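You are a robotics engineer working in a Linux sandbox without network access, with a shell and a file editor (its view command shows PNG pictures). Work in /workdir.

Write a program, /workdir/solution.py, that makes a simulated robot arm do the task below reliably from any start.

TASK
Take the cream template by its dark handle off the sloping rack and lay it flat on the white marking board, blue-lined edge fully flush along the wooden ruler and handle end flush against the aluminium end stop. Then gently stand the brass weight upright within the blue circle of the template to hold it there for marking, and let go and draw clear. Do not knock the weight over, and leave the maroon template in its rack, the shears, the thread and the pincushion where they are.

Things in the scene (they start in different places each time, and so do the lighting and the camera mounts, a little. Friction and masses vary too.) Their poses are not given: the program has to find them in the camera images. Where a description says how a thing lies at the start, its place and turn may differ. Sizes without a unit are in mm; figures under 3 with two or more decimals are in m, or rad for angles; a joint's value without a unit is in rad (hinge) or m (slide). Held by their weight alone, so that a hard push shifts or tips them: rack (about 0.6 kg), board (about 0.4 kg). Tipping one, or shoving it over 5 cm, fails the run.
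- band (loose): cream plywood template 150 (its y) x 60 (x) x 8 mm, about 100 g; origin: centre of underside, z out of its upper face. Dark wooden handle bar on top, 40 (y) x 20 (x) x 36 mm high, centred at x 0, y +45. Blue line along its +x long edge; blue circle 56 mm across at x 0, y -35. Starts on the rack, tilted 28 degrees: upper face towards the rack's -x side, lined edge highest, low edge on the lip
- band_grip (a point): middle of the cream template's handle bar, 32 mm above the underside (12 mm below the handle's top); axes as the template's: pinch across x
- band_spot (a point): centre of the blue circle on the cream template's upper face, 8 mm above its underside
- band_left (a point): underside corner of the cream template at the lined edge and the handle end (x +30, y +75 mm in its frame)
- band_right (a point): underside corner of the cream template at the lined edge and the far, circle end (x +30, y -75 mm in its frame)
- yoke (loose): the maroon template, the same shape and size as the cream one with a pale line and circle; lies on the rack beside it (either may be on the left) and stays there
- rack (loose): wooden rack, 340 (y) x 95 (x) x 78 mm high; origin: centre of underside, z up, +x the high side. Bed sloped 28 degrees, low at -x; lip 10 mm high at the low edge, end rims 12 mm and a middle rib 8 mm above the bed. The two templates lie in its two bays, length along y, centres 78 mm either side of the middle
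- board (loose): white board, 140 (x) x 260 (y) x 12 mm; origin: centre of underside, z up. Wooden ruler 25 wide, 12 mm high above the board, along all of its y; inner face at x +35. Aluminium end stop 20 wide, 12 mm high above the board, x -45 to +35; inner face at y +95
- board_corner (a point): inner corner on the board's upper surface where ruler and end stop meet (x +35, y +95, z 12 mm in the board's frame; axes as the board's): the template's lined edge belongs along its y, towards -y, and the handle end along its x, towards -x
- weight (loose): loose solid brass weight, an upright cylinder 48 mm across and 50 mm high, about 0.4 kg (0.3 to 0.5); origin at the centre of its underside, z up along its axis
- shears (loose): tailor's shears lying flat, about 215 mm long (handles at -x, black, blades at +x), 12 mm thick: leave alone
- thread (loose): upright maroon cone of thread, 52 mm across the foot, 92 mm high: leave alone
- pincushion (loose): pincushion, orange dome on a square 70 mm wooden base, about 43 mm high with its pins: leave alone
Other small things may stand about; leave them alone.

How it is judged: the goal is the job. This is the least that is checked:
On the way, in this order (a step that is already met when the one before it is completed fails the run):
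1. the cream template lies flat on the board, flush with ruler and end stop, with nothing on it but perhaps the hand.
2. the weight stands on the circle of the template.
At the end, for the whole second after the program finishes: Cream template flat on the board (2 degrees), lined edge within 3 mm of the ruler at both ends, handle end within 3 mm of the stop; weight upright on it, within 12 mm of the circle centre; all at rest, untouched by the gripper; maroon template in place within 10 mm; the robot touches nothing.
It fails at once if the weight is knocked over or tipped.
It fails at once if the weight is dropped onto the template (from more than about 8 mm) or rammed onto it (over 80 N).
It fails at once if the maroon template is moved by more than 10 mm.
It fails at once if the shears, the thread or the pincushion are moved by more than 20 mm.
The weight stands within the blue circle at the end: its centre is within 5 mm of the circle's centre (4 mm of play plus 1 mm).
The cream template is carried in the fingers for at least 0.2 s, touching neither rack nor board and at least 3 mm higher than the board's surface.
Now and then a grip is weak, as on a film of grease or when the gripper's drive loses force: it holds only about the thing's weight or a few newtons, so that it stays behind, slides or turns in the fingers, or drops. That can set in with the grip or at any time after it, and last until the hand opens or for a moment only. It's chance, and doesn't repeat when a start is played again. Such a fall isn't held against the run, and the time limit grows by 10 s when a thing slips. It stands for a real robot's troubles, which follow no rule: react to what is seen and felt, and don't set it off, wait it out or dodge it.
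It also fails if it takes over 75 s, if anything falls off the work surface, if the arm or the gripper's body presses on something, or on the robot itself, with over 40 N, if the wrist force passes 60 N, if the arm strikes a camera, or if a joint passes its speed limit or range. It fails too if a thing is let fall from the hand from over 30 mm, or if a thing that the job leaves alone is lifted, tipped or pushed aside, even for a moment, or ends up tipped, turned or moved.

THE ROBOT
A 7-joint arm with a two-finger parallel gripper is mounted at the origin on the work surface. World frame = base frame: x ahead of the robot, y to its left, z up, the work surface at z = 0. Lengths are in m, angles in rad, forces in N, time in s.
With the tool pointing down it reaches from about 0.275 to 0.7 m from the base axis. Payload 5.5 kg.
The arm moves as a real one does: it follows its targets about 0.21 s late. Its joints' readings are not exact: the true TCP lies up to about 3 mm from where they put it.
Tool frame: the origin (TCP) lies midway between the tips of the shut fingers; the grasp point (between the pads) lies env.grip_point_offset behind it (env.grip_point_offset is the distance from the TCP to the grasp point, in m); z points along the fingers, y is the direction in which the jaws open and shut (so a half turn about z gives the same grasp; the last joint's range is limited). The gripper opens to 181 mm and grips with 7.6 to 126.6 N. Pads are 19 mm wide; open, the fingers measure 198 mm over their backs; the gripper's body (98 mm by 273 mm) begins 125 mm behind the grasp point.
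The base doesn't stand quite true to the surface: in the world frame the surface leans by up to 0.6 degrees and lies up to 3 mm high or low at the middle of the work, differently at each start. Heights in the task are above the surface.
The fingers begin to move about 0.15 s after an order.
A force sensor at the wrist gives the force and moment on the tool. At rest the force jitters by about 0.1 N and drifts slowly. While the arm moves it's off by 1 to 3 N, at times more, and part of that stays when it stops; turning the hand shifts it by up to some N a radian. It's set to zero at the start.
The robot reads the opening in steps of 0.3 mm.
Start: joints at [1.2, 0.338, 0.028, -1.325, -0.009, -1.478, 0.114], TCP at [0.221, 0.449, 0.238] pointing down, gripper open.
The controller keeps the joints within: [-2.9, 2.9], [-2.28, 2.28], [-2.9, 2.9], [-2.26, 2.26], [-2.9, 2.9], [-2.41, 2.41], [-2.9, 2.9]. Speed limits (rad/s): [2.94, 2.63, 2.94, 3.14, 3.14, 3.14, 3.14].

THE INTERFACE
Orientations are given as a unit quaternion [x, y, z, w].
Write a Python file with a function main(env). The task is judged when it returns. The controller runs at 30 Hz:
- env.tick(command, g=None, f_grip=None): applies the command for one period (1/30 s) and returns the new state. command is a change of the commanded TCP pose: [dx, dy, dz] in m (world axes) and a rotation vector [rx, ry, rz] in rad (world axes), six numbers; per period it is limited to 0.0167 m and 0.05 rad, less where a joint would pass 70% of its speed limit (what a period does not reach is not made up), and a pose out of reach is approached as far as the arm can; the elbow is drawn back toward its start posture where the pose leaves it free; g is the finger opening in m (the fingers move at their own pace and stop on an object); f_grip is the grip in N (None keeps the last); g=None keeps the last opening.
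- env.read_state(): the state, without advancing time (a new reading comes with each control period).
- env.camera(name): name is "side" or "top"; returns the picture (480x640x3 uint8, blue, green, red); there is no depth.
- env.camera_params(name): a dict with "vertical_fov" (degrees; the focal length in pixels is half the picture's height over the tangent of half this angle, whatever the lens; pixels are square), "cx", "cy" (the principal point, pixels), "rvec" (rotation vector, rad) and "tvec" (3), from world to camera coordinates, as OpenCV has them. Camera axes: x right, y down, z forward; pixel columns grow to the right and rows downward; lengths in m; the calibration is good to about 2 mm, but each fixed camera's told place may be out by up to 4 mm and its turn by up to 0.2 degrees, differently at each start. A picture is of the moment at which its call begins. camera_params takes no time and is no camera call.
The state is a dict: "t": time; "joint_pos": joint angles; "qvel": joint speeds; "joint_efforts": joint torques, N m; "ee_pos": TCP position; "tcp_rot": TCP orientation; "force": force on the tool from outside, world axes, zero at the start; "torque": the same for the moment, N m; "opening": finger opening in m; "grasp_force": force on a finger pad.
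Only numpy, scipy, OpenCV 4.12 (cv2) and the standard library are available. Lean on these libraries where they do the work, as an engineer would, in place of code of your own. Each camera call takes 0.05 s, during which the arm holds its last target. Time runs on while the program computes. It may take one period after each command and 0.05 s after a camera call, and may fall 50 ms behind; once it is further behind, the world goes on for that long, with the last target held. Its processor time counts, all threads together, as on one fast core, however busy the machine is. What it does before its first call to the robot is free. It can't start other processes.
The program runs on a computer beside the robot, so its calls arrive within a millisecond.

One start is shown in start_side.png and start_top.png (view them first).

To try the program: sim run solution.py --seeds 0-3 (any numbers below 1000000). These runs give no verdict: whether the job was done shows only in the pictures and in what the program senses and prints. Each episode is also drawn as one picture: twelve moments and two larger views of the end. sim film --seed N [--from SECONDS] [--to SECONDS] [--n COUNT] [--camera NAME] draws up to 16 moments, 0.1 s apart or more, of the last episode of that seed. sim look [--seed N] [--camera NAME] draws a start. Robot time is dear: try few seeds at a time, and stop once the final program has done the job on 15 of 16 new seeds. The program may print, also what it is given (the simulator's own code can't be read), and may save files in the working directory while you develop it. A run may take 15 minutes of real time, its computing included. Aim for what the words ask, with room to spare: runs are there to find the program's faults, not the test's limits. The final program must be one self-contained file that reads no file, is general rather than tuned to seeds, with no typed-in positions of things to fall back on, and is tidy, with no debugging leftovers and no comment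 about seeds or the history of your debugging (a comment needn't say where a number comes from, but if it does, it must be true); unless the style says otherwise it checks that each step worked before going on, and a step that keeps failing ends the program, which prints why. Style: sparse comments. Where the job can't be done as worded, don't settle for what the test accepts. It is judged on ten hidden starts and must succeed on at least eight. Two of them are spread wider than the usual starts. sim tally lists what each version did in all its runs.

View /workdir/start_side.png

View /workdir/start_top.png

```bash
cd /workdir; ls -la; sim --help; nproc; python3 -c "import cv2,scipy;print(cv2.__version__,scipy.__version__)"
```

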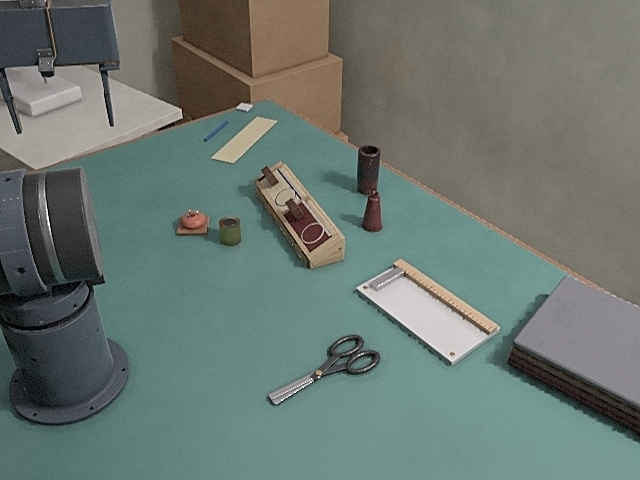

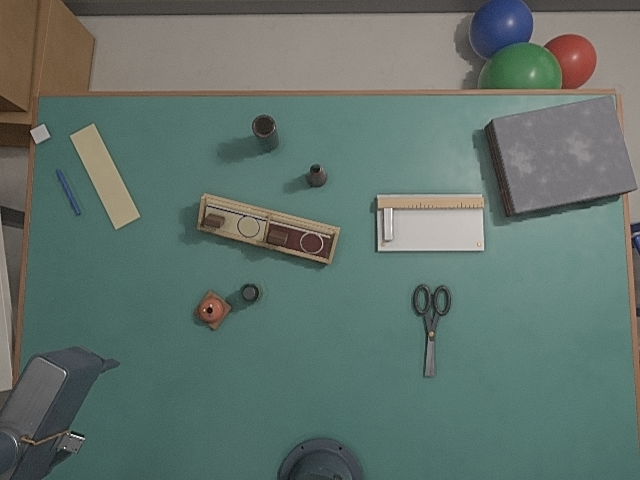

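```text
total 852
drwxr-xr-x  3 agent agent   4096 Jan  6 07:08 .
drwxr-xr-x 23 root  root    4096 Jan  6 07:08 ..
drwxr-xr-x  2 agent agent   4096 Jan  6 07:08 pics
-rw-r--r--  1 agent agent 452100 Jan  1  1970 start_side.png
-rw-r--r--  1 agent agent 405194 Jan  1  1970 start_top.png
usage: sim [-h] {run,look,film,tally} ...

positional arguments:
  {run,look,film,tally}

options:
  -h, --help            show this help message and exit
4
4.12.0 1.16.1
```

```bash
cd /workdir; for c in run look film tally; do sim $c --help; done; for s in 0 1 2 3; do sim look --seed $s; done; ls -la pics
```

```text
usage: sim run [-h] [--seeds SEEDS] [--film] program

positional arguments:
  program

options:
  -h, --help     show this help message and exit
  --seeds SEEDS
  --film
usage: sim look [-h] [--seed SEED] [--camera CAMERA]

options:
  -h, --help       show this help message and exit
  --seed SEED
  --camera CAMERA
usage: sim film [-h] [--seed SEED] [--from START] [--to STOP] [--n N]
                [--camera CAMERA]

options:
  -h, --help       show this help message and exit
  --seed SEED
  --from START
  --to STOP
  --n N
  --camera CAMERA
usage: sim tally [-h] [program]

positional arguments:
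  program

options:
  -h, --help  show this help message and exit
picture: /workdir/pics/look_1.png
picture: /workdir/pics/look_2.png
picture: /workdir/pics/look_3.png
picture: /workdir/pics/look_4.png
total 1776
drwxr-xr-x 2 agent agent   4096 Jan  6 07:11 .
drwxr-xr-x 3 agent agent   4096 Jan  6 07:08 ..
-rw-r--r-- 1 agent agent 452911 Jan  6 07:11 look_1.png
-rw-r--r-- 1 agent agent 448457 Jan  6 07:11 look_2.png
-rw-r--r-- 1 agent agent 450568 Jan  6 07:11 look_3.png
-rw-r--r-- 1 agent agent 448595 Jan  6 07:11 look_4.png
```

```bash
cd /workdir; mkdir -p data; cat > cap.py <<'E'
import numpy as np, cv2, pickle, time, os
def main(env):
    d={}
    for n in ("top","side"):
        d[n]=[env.camera(n) for _ in range(3)]
        d[n+"_p"]=env.camera_params(n)
    d["s"]=env.read_state()
    print(d["top_p"],d["side_p"],d["s"],env.grip_point_offset,[a for a in dir(env) if a[0]!='_'])
    key="%08x"%(hash(tuple(np.ravel(d["top_p"]["tvec"]).tolist()))&0xffffffff)
    print(key)
    pickle.dump(d,open("/workdir/data/%s.pkl"%key,"wb"))
E
time sim run cap.py --seeds 0-3; ls data pics
```

```text
seed 0: ran (1.6 s)
  peaks (forces smoothed over 0.04 s; joint_speed as a share of its limit): {'wrist_N': 0.04, 'joint_speed': 0.0}
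  printed:
    {'vertical_fov': 52.107579518387226, 'cx': 312.64110290428704, 'cy': 236.9353066546529, 'rvec': array([ 2.16001471, -2.1732232 ,  0.10926301]), 'tvec': array([-0.00337895,  0.57296688,  1.15551893])} {'vertical_fov': 41.542870757867, 'cx': 320.3922478804337, 'cy': 233.15251060398583, 'rvec': array([ 2.08007975, -0.74252492,  0.39317548]), 'tvec': array([-0.44587758,  0.26333634,  1.12719094])} {'t': 0.3, 'joint_pos': array([ 1.1998073 ,  0.33868914,  0.02808991, -1.32553705, -0.00920886,
           -1.47849637,  0.1140979 ]), 'qvel': array([-4.89545639e-04, -6.56285458e-04, -3.75480979e-04,  2.51514893e-04,
           -1.97719020e-05,  1.17155187e-04,  1.40009105e-03]), 'joint_efforts': array([-3.00355496e-02, -5.59766127e+01, -3.47840173e+00,  2.56707658e+01,
           -2.55535469e+00, -7.04553218e-02, -1.52197996e-03]), 'ee_pos': array([0.2208109 , 0.44828672, 0.23804481]), 'tcp_rot': array([ 8.49092481e-01,  5.28243979e-01, -4.43229971e-04,  2.47573410e-04]), 'force': array([-0.04876279,  0.01433533, -0.03419656]), 'torque': array([ 0.00191231, -0.00098835,  0.00467496]), 'grasp_force': 0.0, 'opening': 0.18088} 0.0115 ['PlanningError', 'camera', 'camera_params', 'grip_point_offset', 'read_state', 'tick']
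    aeab2762
seed 1: ran (1.6 s)
  peaks (forces smoothed over 0.04 s; joint_speed as a share of its limit): {'wrist_N': 0.04, 'joint_speed': 0.0}
  printed:
    {'vertical_fov': 52.107579518387226, 'cx': 312.64110290428704, 'cy': 236.9353066546529, 'rvec': array([ 2.14625342, -2.1906538 ,  0.1142751 ]), 'tvec': array([0.01562812, 0.56925983, 1.17746605])} {'vertical_fov': 41.542870757867, 'cx': 320.3922478804337, 'cy': 233.15251060398583, 'rvec': array([ 2.08215675, -0.7865908 ,  0.36396101]), 'tvec': array([-0.42494102,  0.28706752,  1.13143036])} {'t': 0.3, 'joint_pos': array([ 1.19980359,  0.33868448,  0.02809242, -1.32554252, -0.00920614,
           -1.47849236,  0.11410028]), 'qvel': array([ 1.47836617e-03, -1.17073988e-04,  5.72938598e-04, -2.39599877e-05,
            6.16839224e-04,  1.21334543e-03,  1.67284480e-04]), 'joint_efforts': array([-5.04770777e-01, -7.65611214e+01, -3.54948318e+00,  3.72336772e+01,
           -2.61007102e+00, -2.53976922e-02,  2.18293249e-02]), 'ee_pos': array([0.22081019, 0.44828665, 0.23804491]), 'tcp_rot': array([ 8.49093518e-01,  5.28242313e-01, -4.43030591e-04,  2.45235315e-04]), 'force': array([-0.05531987, -0.05086188, -0.00493414]), 'torque': array([-0.00189133, -0.00548371, -0.00308286]), 'grasp_force': 0.0, 'opening': 0.18088} 0.0115 ['PlanningError', 'camera', 'camera_params', 'grip_point_offset', 'read_state', 'tick']
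    43dcf876
seed 2: ran (1.6 s)
  peaks (forces smoothed over 0.04 s; joint_speed as a share of its limit): {'wrist_N': 0.03, 'joint_speed': 0.0}
  printed:
    {'vertical_fov': 52.107579518387226, 'cx': 312.64110290428704, 'cy': 236.9353066546529, 'rvec': array([ 2.18912933, -2.1597713 ,  0.13937955]), 'tvec': array([-0.01516846,  0.57255044,  1.17807489])} {'vertical_fov': 41.542870757867, 'cx': 320.3922478804337, 'cy': 233.15251060398583, 'rvec': array([ 2.09309028, -0.77499635,  0.40044803]), 'tvec': array([-0.45027205,  0.27497571,  1.13610532])} {'t': 0.3, 'joint_pos': array([ 1.19978664,  0.33868573,  0.02808885, -1.32553828, -0.00920681,
           -1.47849545,  0.1140979 ]), 'qvel': array([ 0.00053509, -0.00089073, -0.00115405, -0.0004502 , -0.00060256,
            0.00113773, -0.00045308]), 'joint_efforts': array([ 5.90172657e-02, -7.77070325e+01, -3.46334444e+00,  2.56268839e+01,
           -2.56888979e+00, -9.06323847e-02,  2.42677112e-04]), 'ee_pos': array([0.22081976, 0.44828223, 0.23804599]), 'tcp_rot': array([ 8.49098253e-01,  5.28234703e-01, -4.42519306e-04,  2.45981481e-04]), 'force': array([ 0.04455382, -0.06778174,  0.03030556]), 'torque': array([ 0.00143345,  0.00333923, -0.00079908]), 'grasp_force': 0.0, 'opening': 0.18088} 0.0115 ['PlanningError', 'camera', 'camera_params', 'grip_point_offset', 'read_state', 'tick']
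    74cfe384
seed 3: ran (1.6 s)
  peaks (forces smoothed over 0.04 s; joint_speed as a share of its limit): {'wrist_N': 0.04, 'joint_speed': 0.0}
  printed:
    {'vertical_fov': 52.107579518387226, 'cx': 312.64110290428704, 'cy': 236.9353066546529, 'rvec': array([ 2.19455411, -2.14493704,  0.08189293]), 'tvec': array([0.00825228, 0.55263699, 1.18535248])} {'vertical_fov': 41.542870757867, 'cx': 320.3922478804337, 'cy': 233.15251060398583, 'rvec': array([ 2.07415001, -0.75468434,  0.41648175]), 'tvec': array([-0.43131819,  0.2606369 ,  1.1111303 ])} {'t': 0.3, 'joint_pos': array([ 1.19979527,  0.33868411,  0.02808004, -1.32553503, -0.00920896,
           -1.47850136,  0.11409727]), 'qvel': array([ 2.78081035e-05,  6.94225172e-06,  1.27631309e-03, -1.29517717e-03,
            8.75394969e-04,  1.04347826e-04,  1.87933905e-03]), 'joint_efforts': array([ 5.48459973e-01, -7.76036216e+01, -3.19267101e+00,  3.71339892e+01,
           -2.48614578e+00, -7.07902150e-02,  1.38891548e-02]), 'ee_pos': array([0.22082015, 0.4482802 , 0.2380485 ]), 'tcp_rot': array([ 8.49097957e-01,  5.28235178e-01, -4.41367975e-04,  2.48334982e-04]), 'force': array([-0.0293849 ,  0.03581198, -0.07115328]), 'torque': array([ 0.00163411,  0.00223308, -0.00262413]), 'grasp_force': 0.0, 'opening': 0.18088} 0.0115 ['PlanningError', 'camera', 'camera_params', 'grip_point_offset', 'read_state', 'tick']
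    7f739aa5
4 run
data:
43dcf876.pkl
74cfe384.pkl
7f739aa5.pkl
aeab2762.pkl

pics:
look_1.png
look_2.png
look_3.png
look_4.png

real	0m5.493s
user	0m0.035s
sys	0m0.000s
```

```bash
cd /workdir; sim run cap.py --seeds 4-19 | grep -E "^seed|^    [0-9a-f]{8}$" | paste - - | awk '{print $2,$NF}' | tr -d : > map.txt
cat >> map.txt <<E
0 aeab2762
1 43dcf876
2 74cfe384
3 7f739aa5
E
while read s k; do mv data/$k.pkl data/s$s.pkl; done < map.txt; ls data
cat > mont.py <<'E'
import pickle,cv2,numpy as np
for n in("top","side"):
  for b in range(0,20,6):
    ims=[pickle.load(open(f"data/s{s%20}.pkl","rb"))[n][0] for s in range(b,b+6)]
    cv2.imwrite(f"pics/m_{n}{b}.png",np.vstack([np.hstack(ims[:3]),np.hstack(ims[3:])]))
E
python3 mont.py
```

View /workdir/pics/m_top0.png

View /workdir/pics/m_side0.png

```text
s0.pkl
s1.pkl
s10.pkl
s11.pkl
s12.pkl
s13.pkl
s14.pkl
s15.pkl
s16.pkl
s17.pkl
s18.pkl
s19.pkl
s2.pkl
s3.pkl
s4.pkl
s5.pkl
s6.pkl
s7.pkl
s8.pkl
s9.pkl
```

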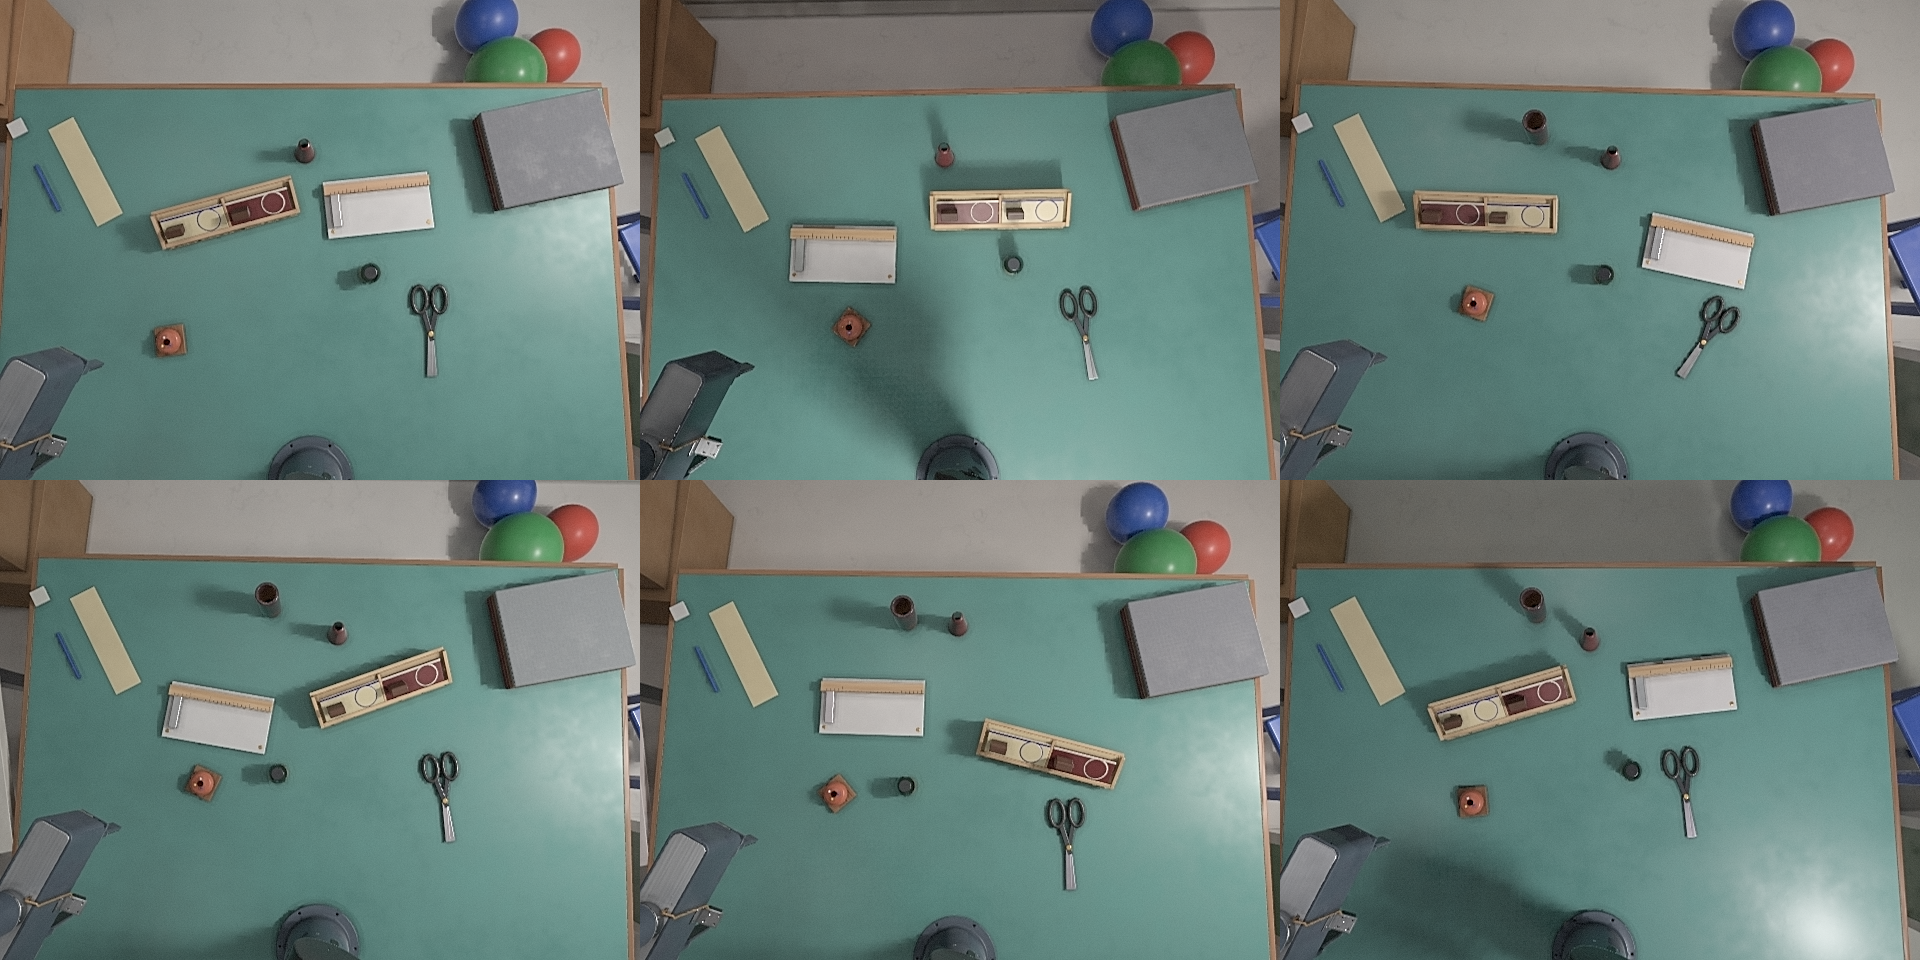

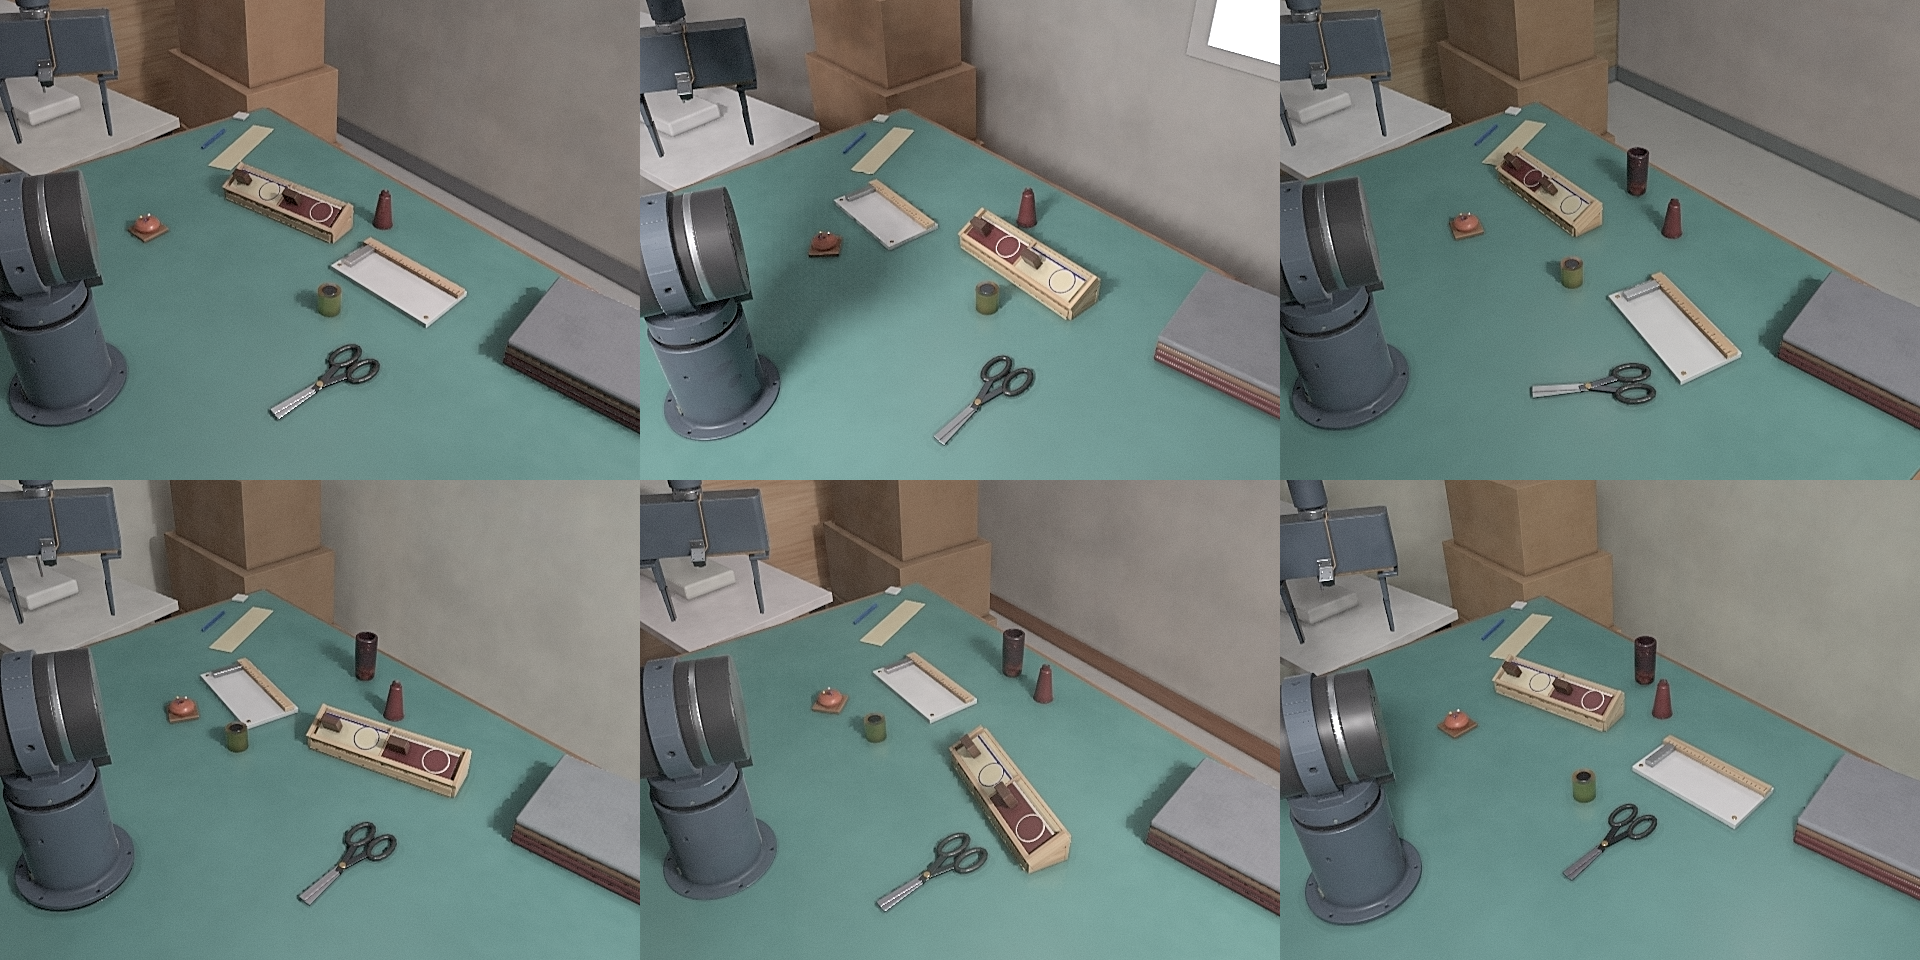

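```bash
cd /workdir; cat > z.py <<'E'
import pickle,cv2,numpy as np
d=pickle.load(open("data/s0.pkl","rb"))
t=d["top"][0][150:310,140:450]; s=d["side"][0][150:340,190:500]
cv2.imwrite("pics/z.png",np.vstack([cv2.resize(x,None,fx=5,fy=5,interpolation=cv2.INTER_CUBIC) for x in (t,s)]))
print(np.std(d["top"][0].astype(float)-d["top"][1])/1.414)
E
python3 z.py
```

View /workdir/pics/z.png

View /workdir/pics/m_top6.png

View /workdir/pics/m_top12.png

View /workdir/pics/m_side12.png

```text
2.096661488519887
```

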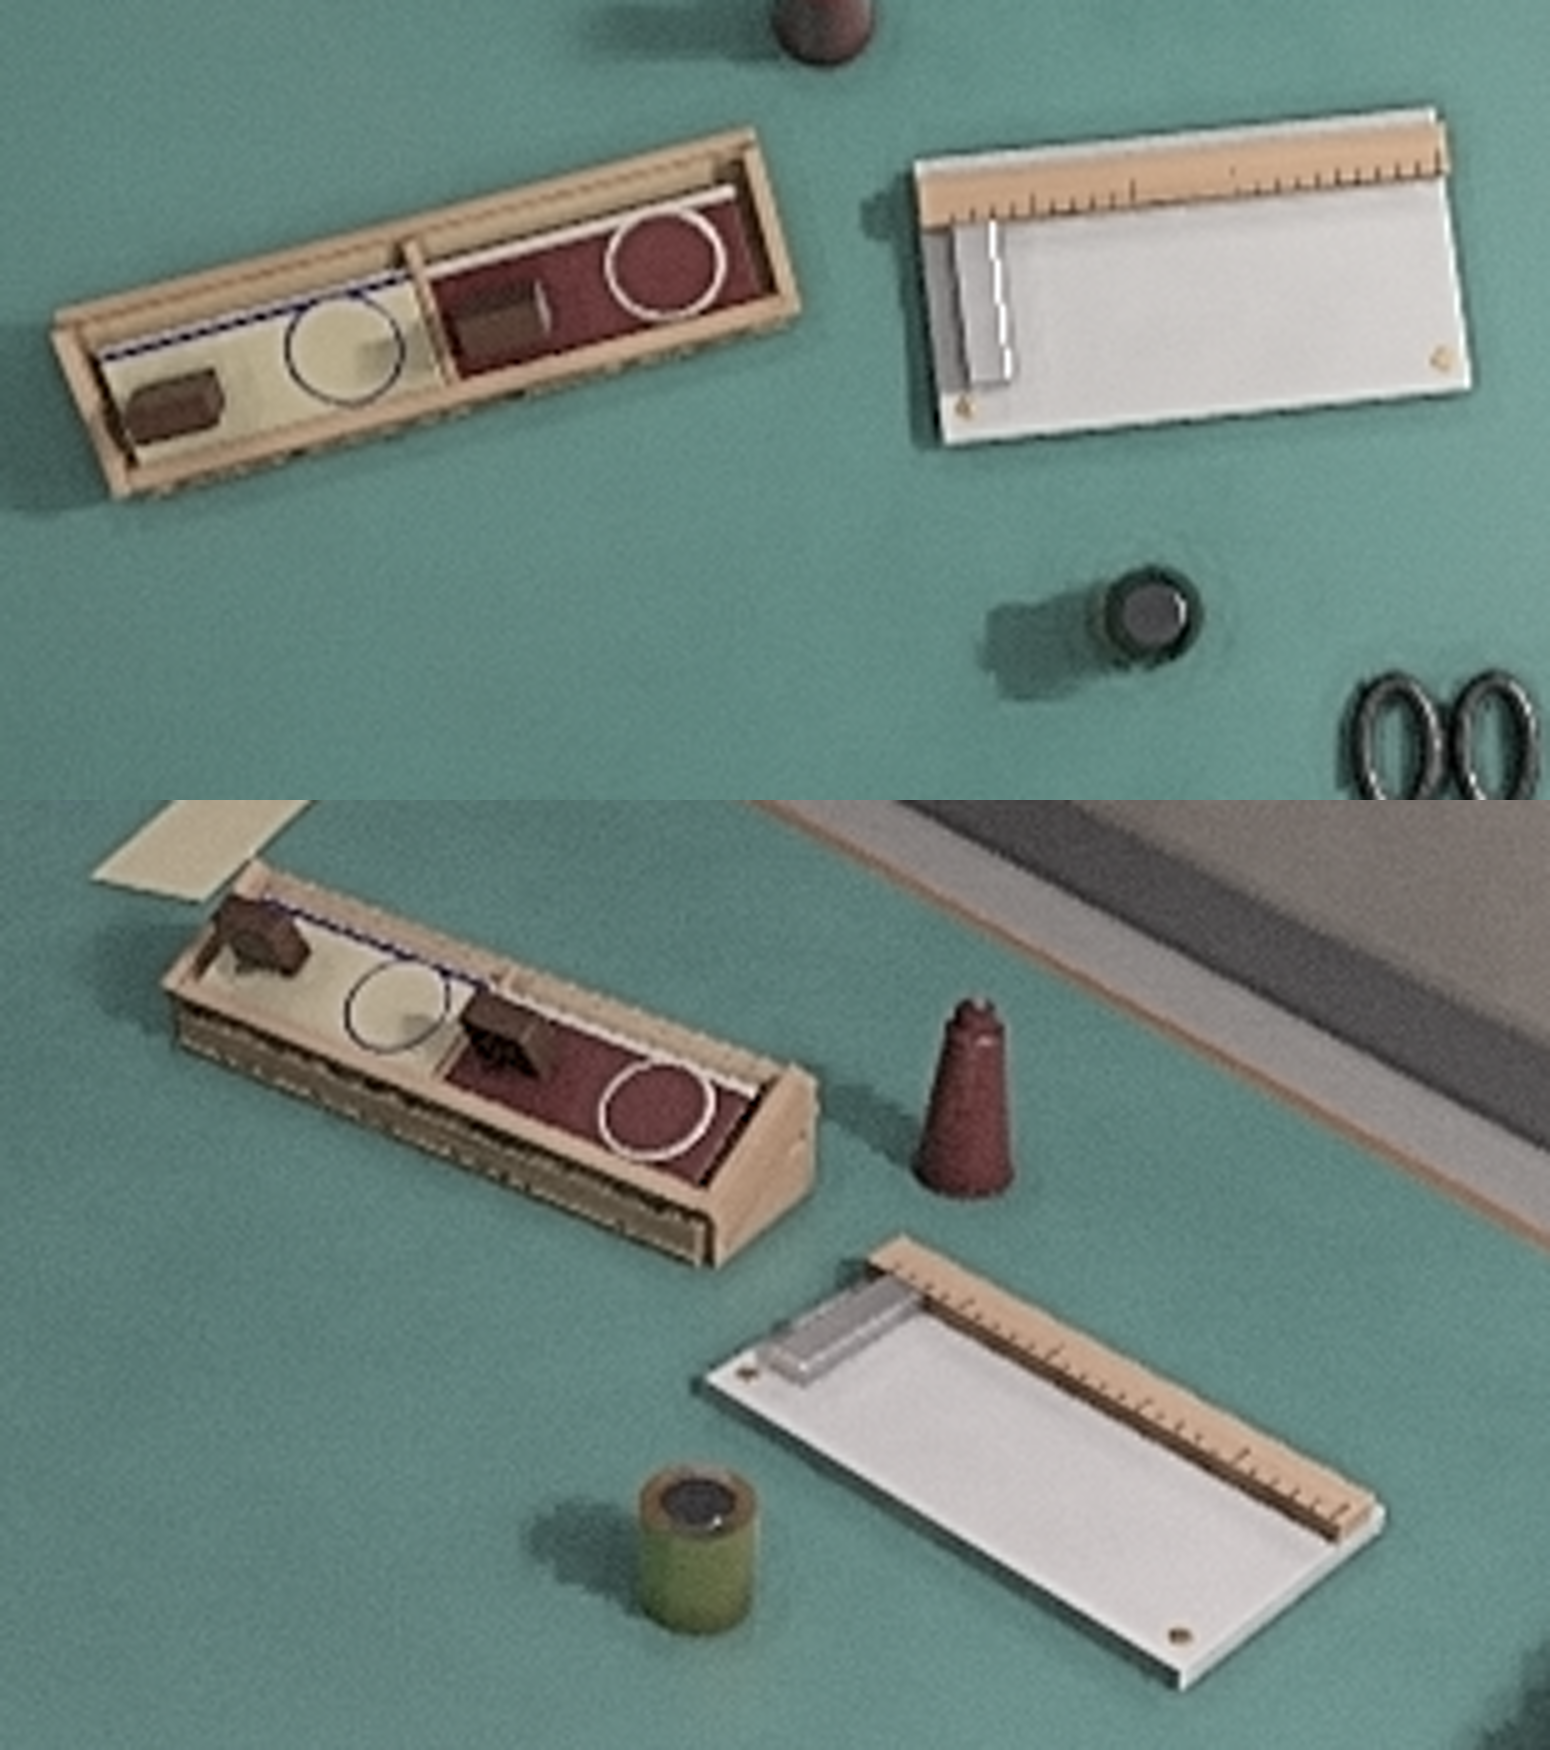

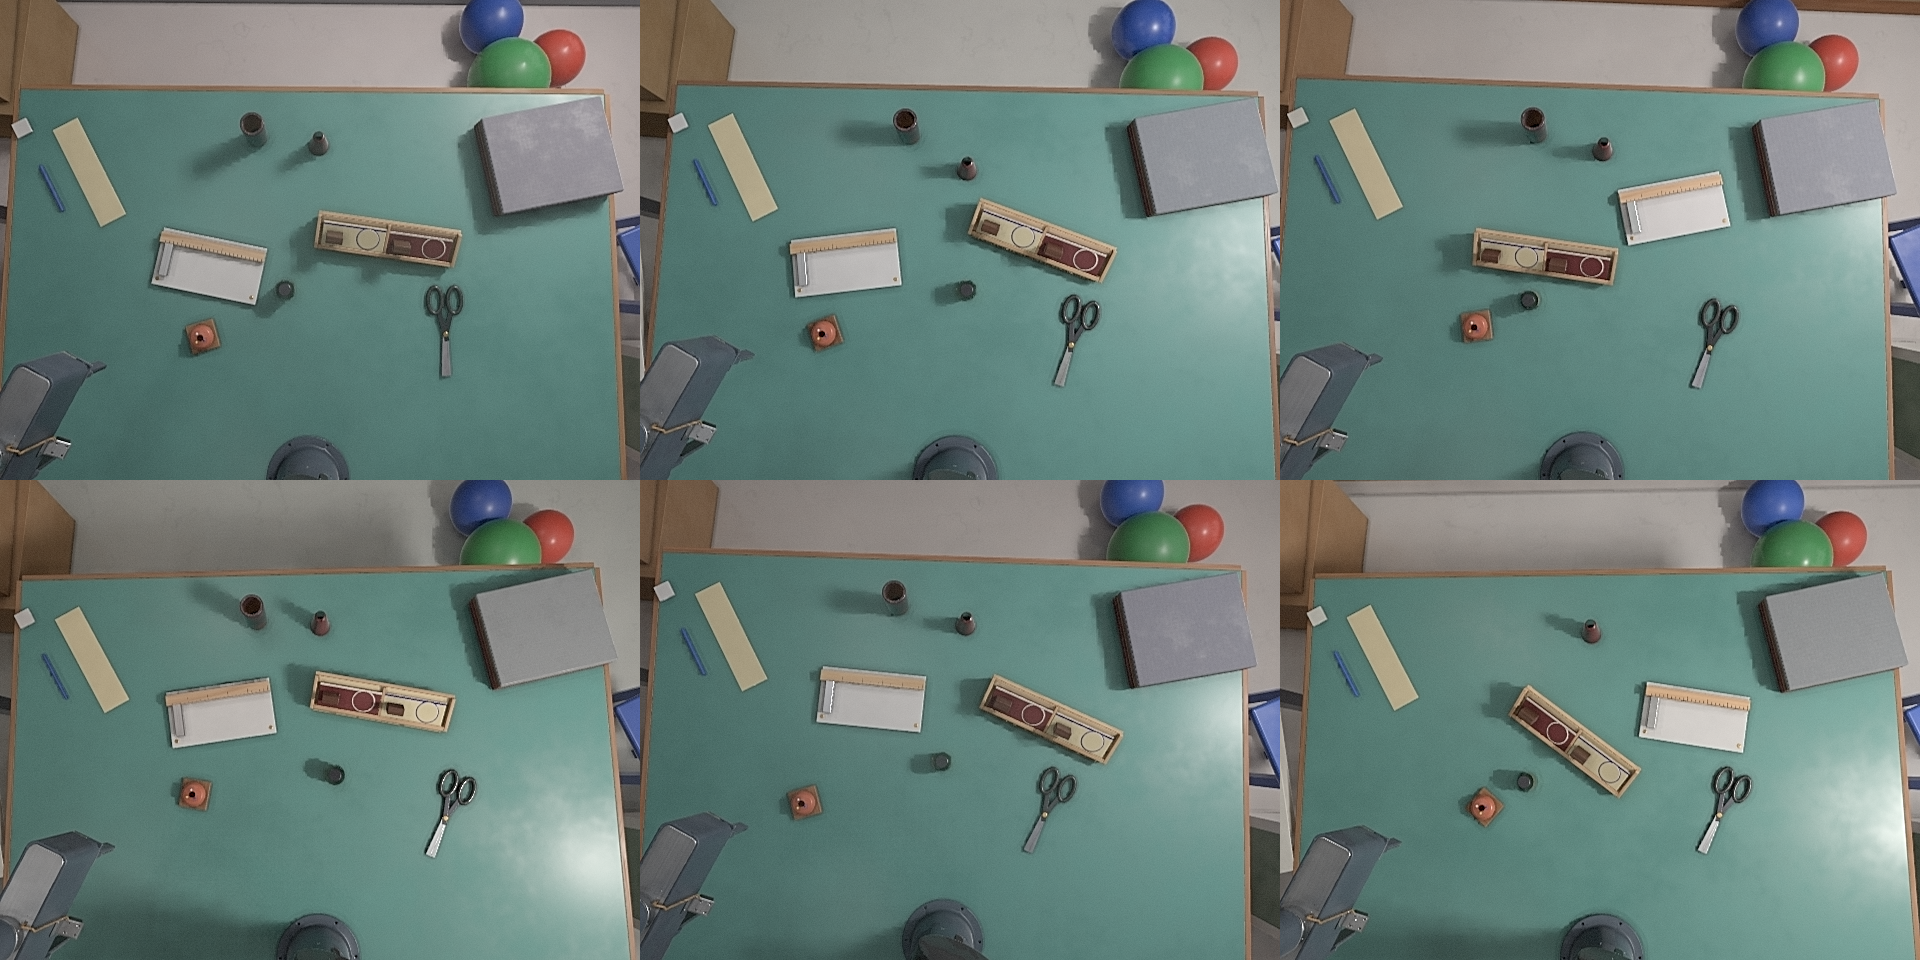

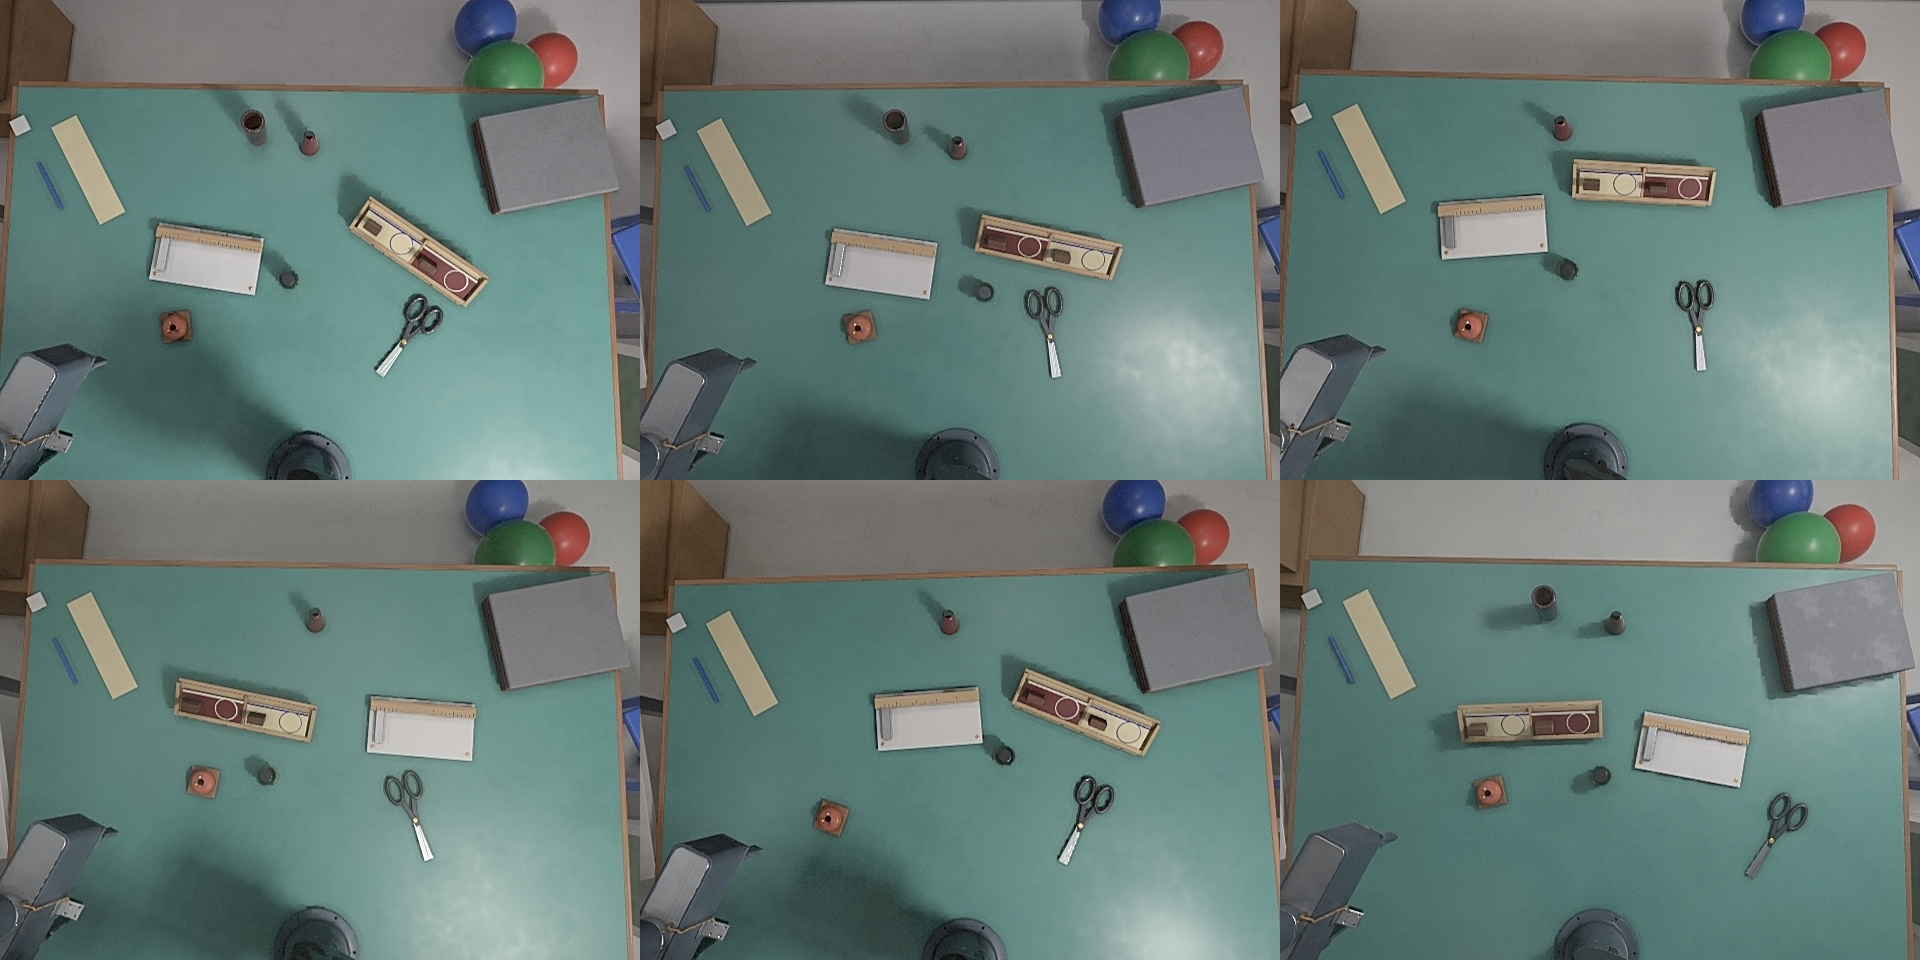

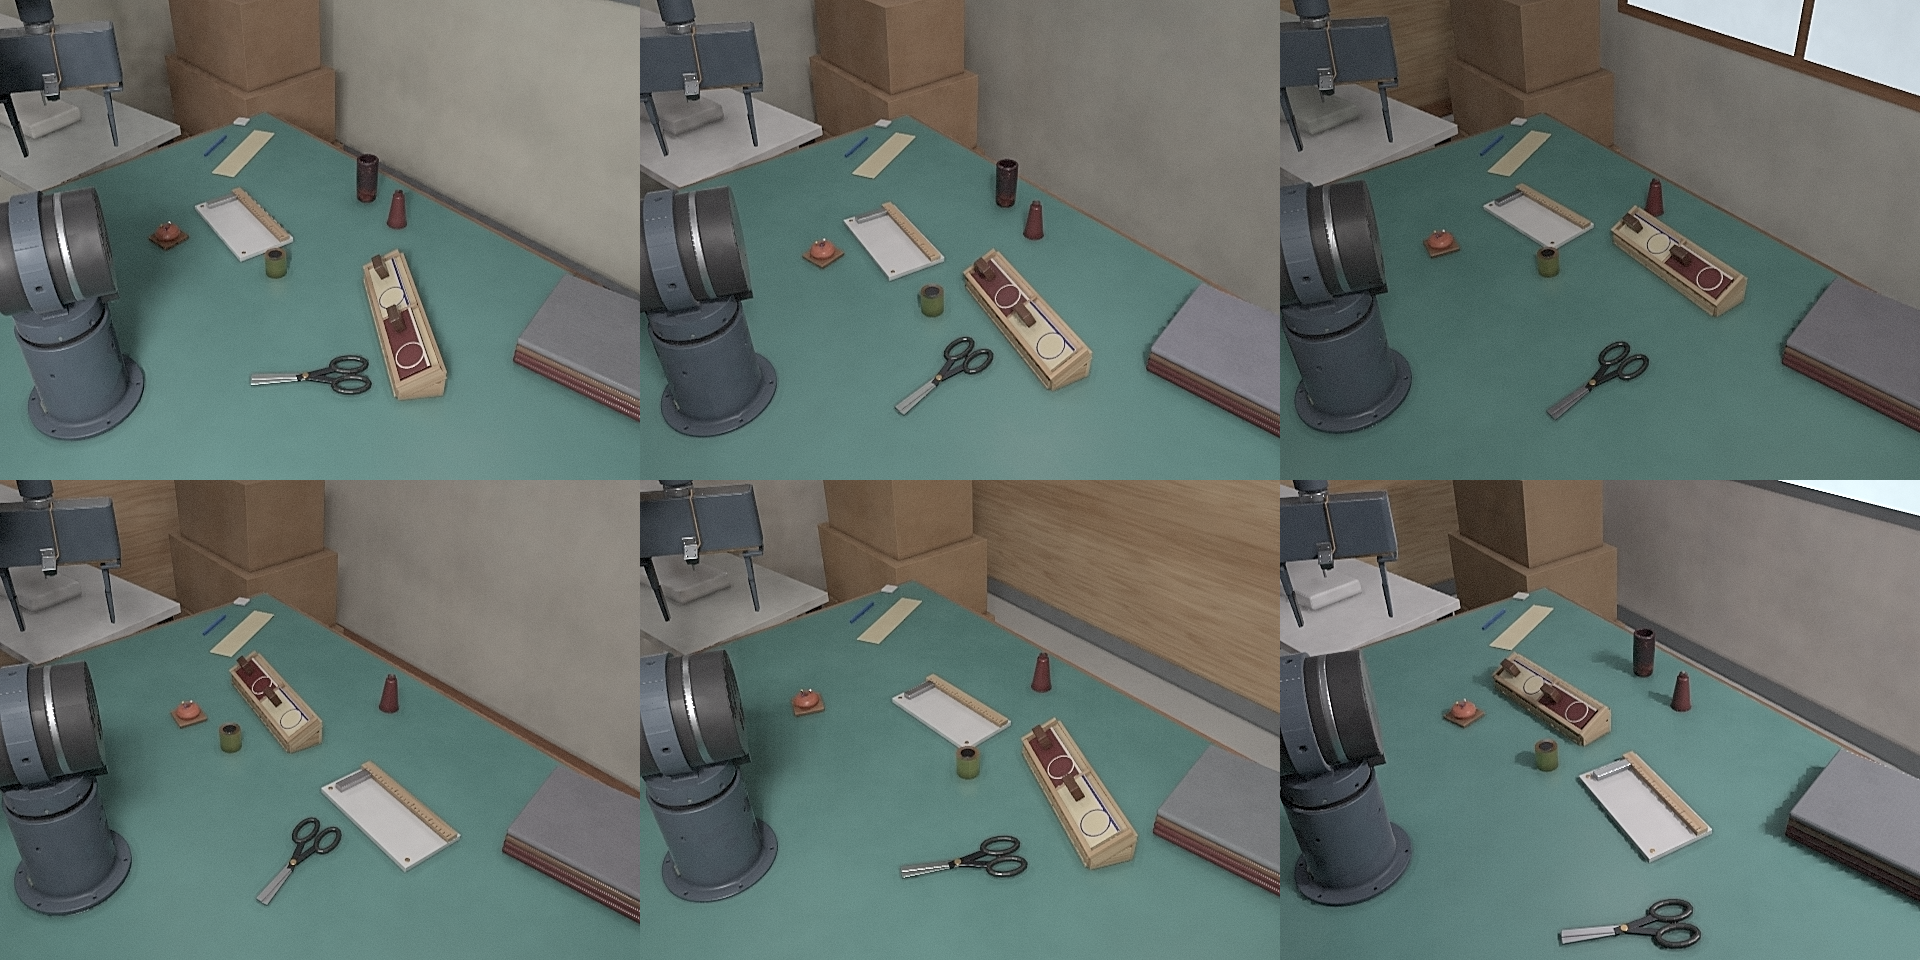

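```bash
cd /workdir; cat > dist.py <<'E'
import pickle,cv2,numpy as np
from scipy.ndimage import map_coordinates as mc
for s in (0,2,3,7,13,17):
    d=pickle.load(open(f"data/s{s}.pkl","rb"))
    for n in("top","side"):
        p=d[n+"_p"];R=cv2.Rodrigues(p["rvec"])[0];print(n,(-R.T@p["tvec"]).round(3),end=" ")
    im=np.mean(d["top"],0); g=im[...,1]-im[...,2]
    xs=np.arange(30,470,4);ys=[]
    for x in xs:
        c=g[60:115,x-1:x+2].mean(1);dd=np.gradient(c);k=dd.argmax();w=np.clip(dd[k-2:k+3],0,None);ys.append(60+k+(w*np.arange(-2,3)).sum()/w.sum())
    c=np.polyfit((xs-312)/490,ys,2);print(c.round(2),np.std(np.polyval(c,(xs-312)/490)-ys).round(2), "k1~",c[0]/(c[2]-237))
d=pickle.load(open("data/s3.pkl","rb"))
out=[]
for n,sl in(("top",np.s_[155:335,150:470]),("side",np.s_[165:345,160:480])):
    im=np.mean(d[n],0).astype(np.float32)[sl];B,G,R=cv2.split(im)
    out.append(np.hstack([np.clip(x,0,255) for x in (R,128+2*(G-R),128+2*(B-R))]))
cv2.imwrite("pics/z.png",cv2.resize(np.vstack(out),None,fx=2,fy=2,interpolation=cv2.INTER_NEAREST))
E
python3 dist.py
```

View /workdir/pics/z.png

```text
top [ 0.45  -0.01   1.209] side [-0.15  -0.877  0.864] [ 1.14 -1.   88.17] 0.13 k1~ -0.007653688140177814
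top [0.441 0.015 1.233] side [-0.156 -0.862  0.895] [-0.27 12.42 91.56] 0.15 k1~ 0.0018605689207977325
top [0.446 0.004 1.23 ] side [-0.179 -0.853  0.854] [21.05 10.54 81.67] 4.07 k1~ -0.1355380567361531
top [ 0.428 -0.012  1.212] side [-0.171 -0.884  0.875] 
Traceback (most recent call last):
  File "/workdir/dist.py", line 10, in <module>
    c=g[60:115,x-1:x+2].mean(1);dd=np.gradient(c);k=dd.argmax();w=np.clip(dd[k-2:k+3],0,None);ys.append(60+k+(w*np.arange(-2,3)).sum()/w.sum())
                                                                                                              ~^~~~~~~~~~~~~~~~
ValueError: operands could not be broadcast together with shapes (3,) (5,)
```

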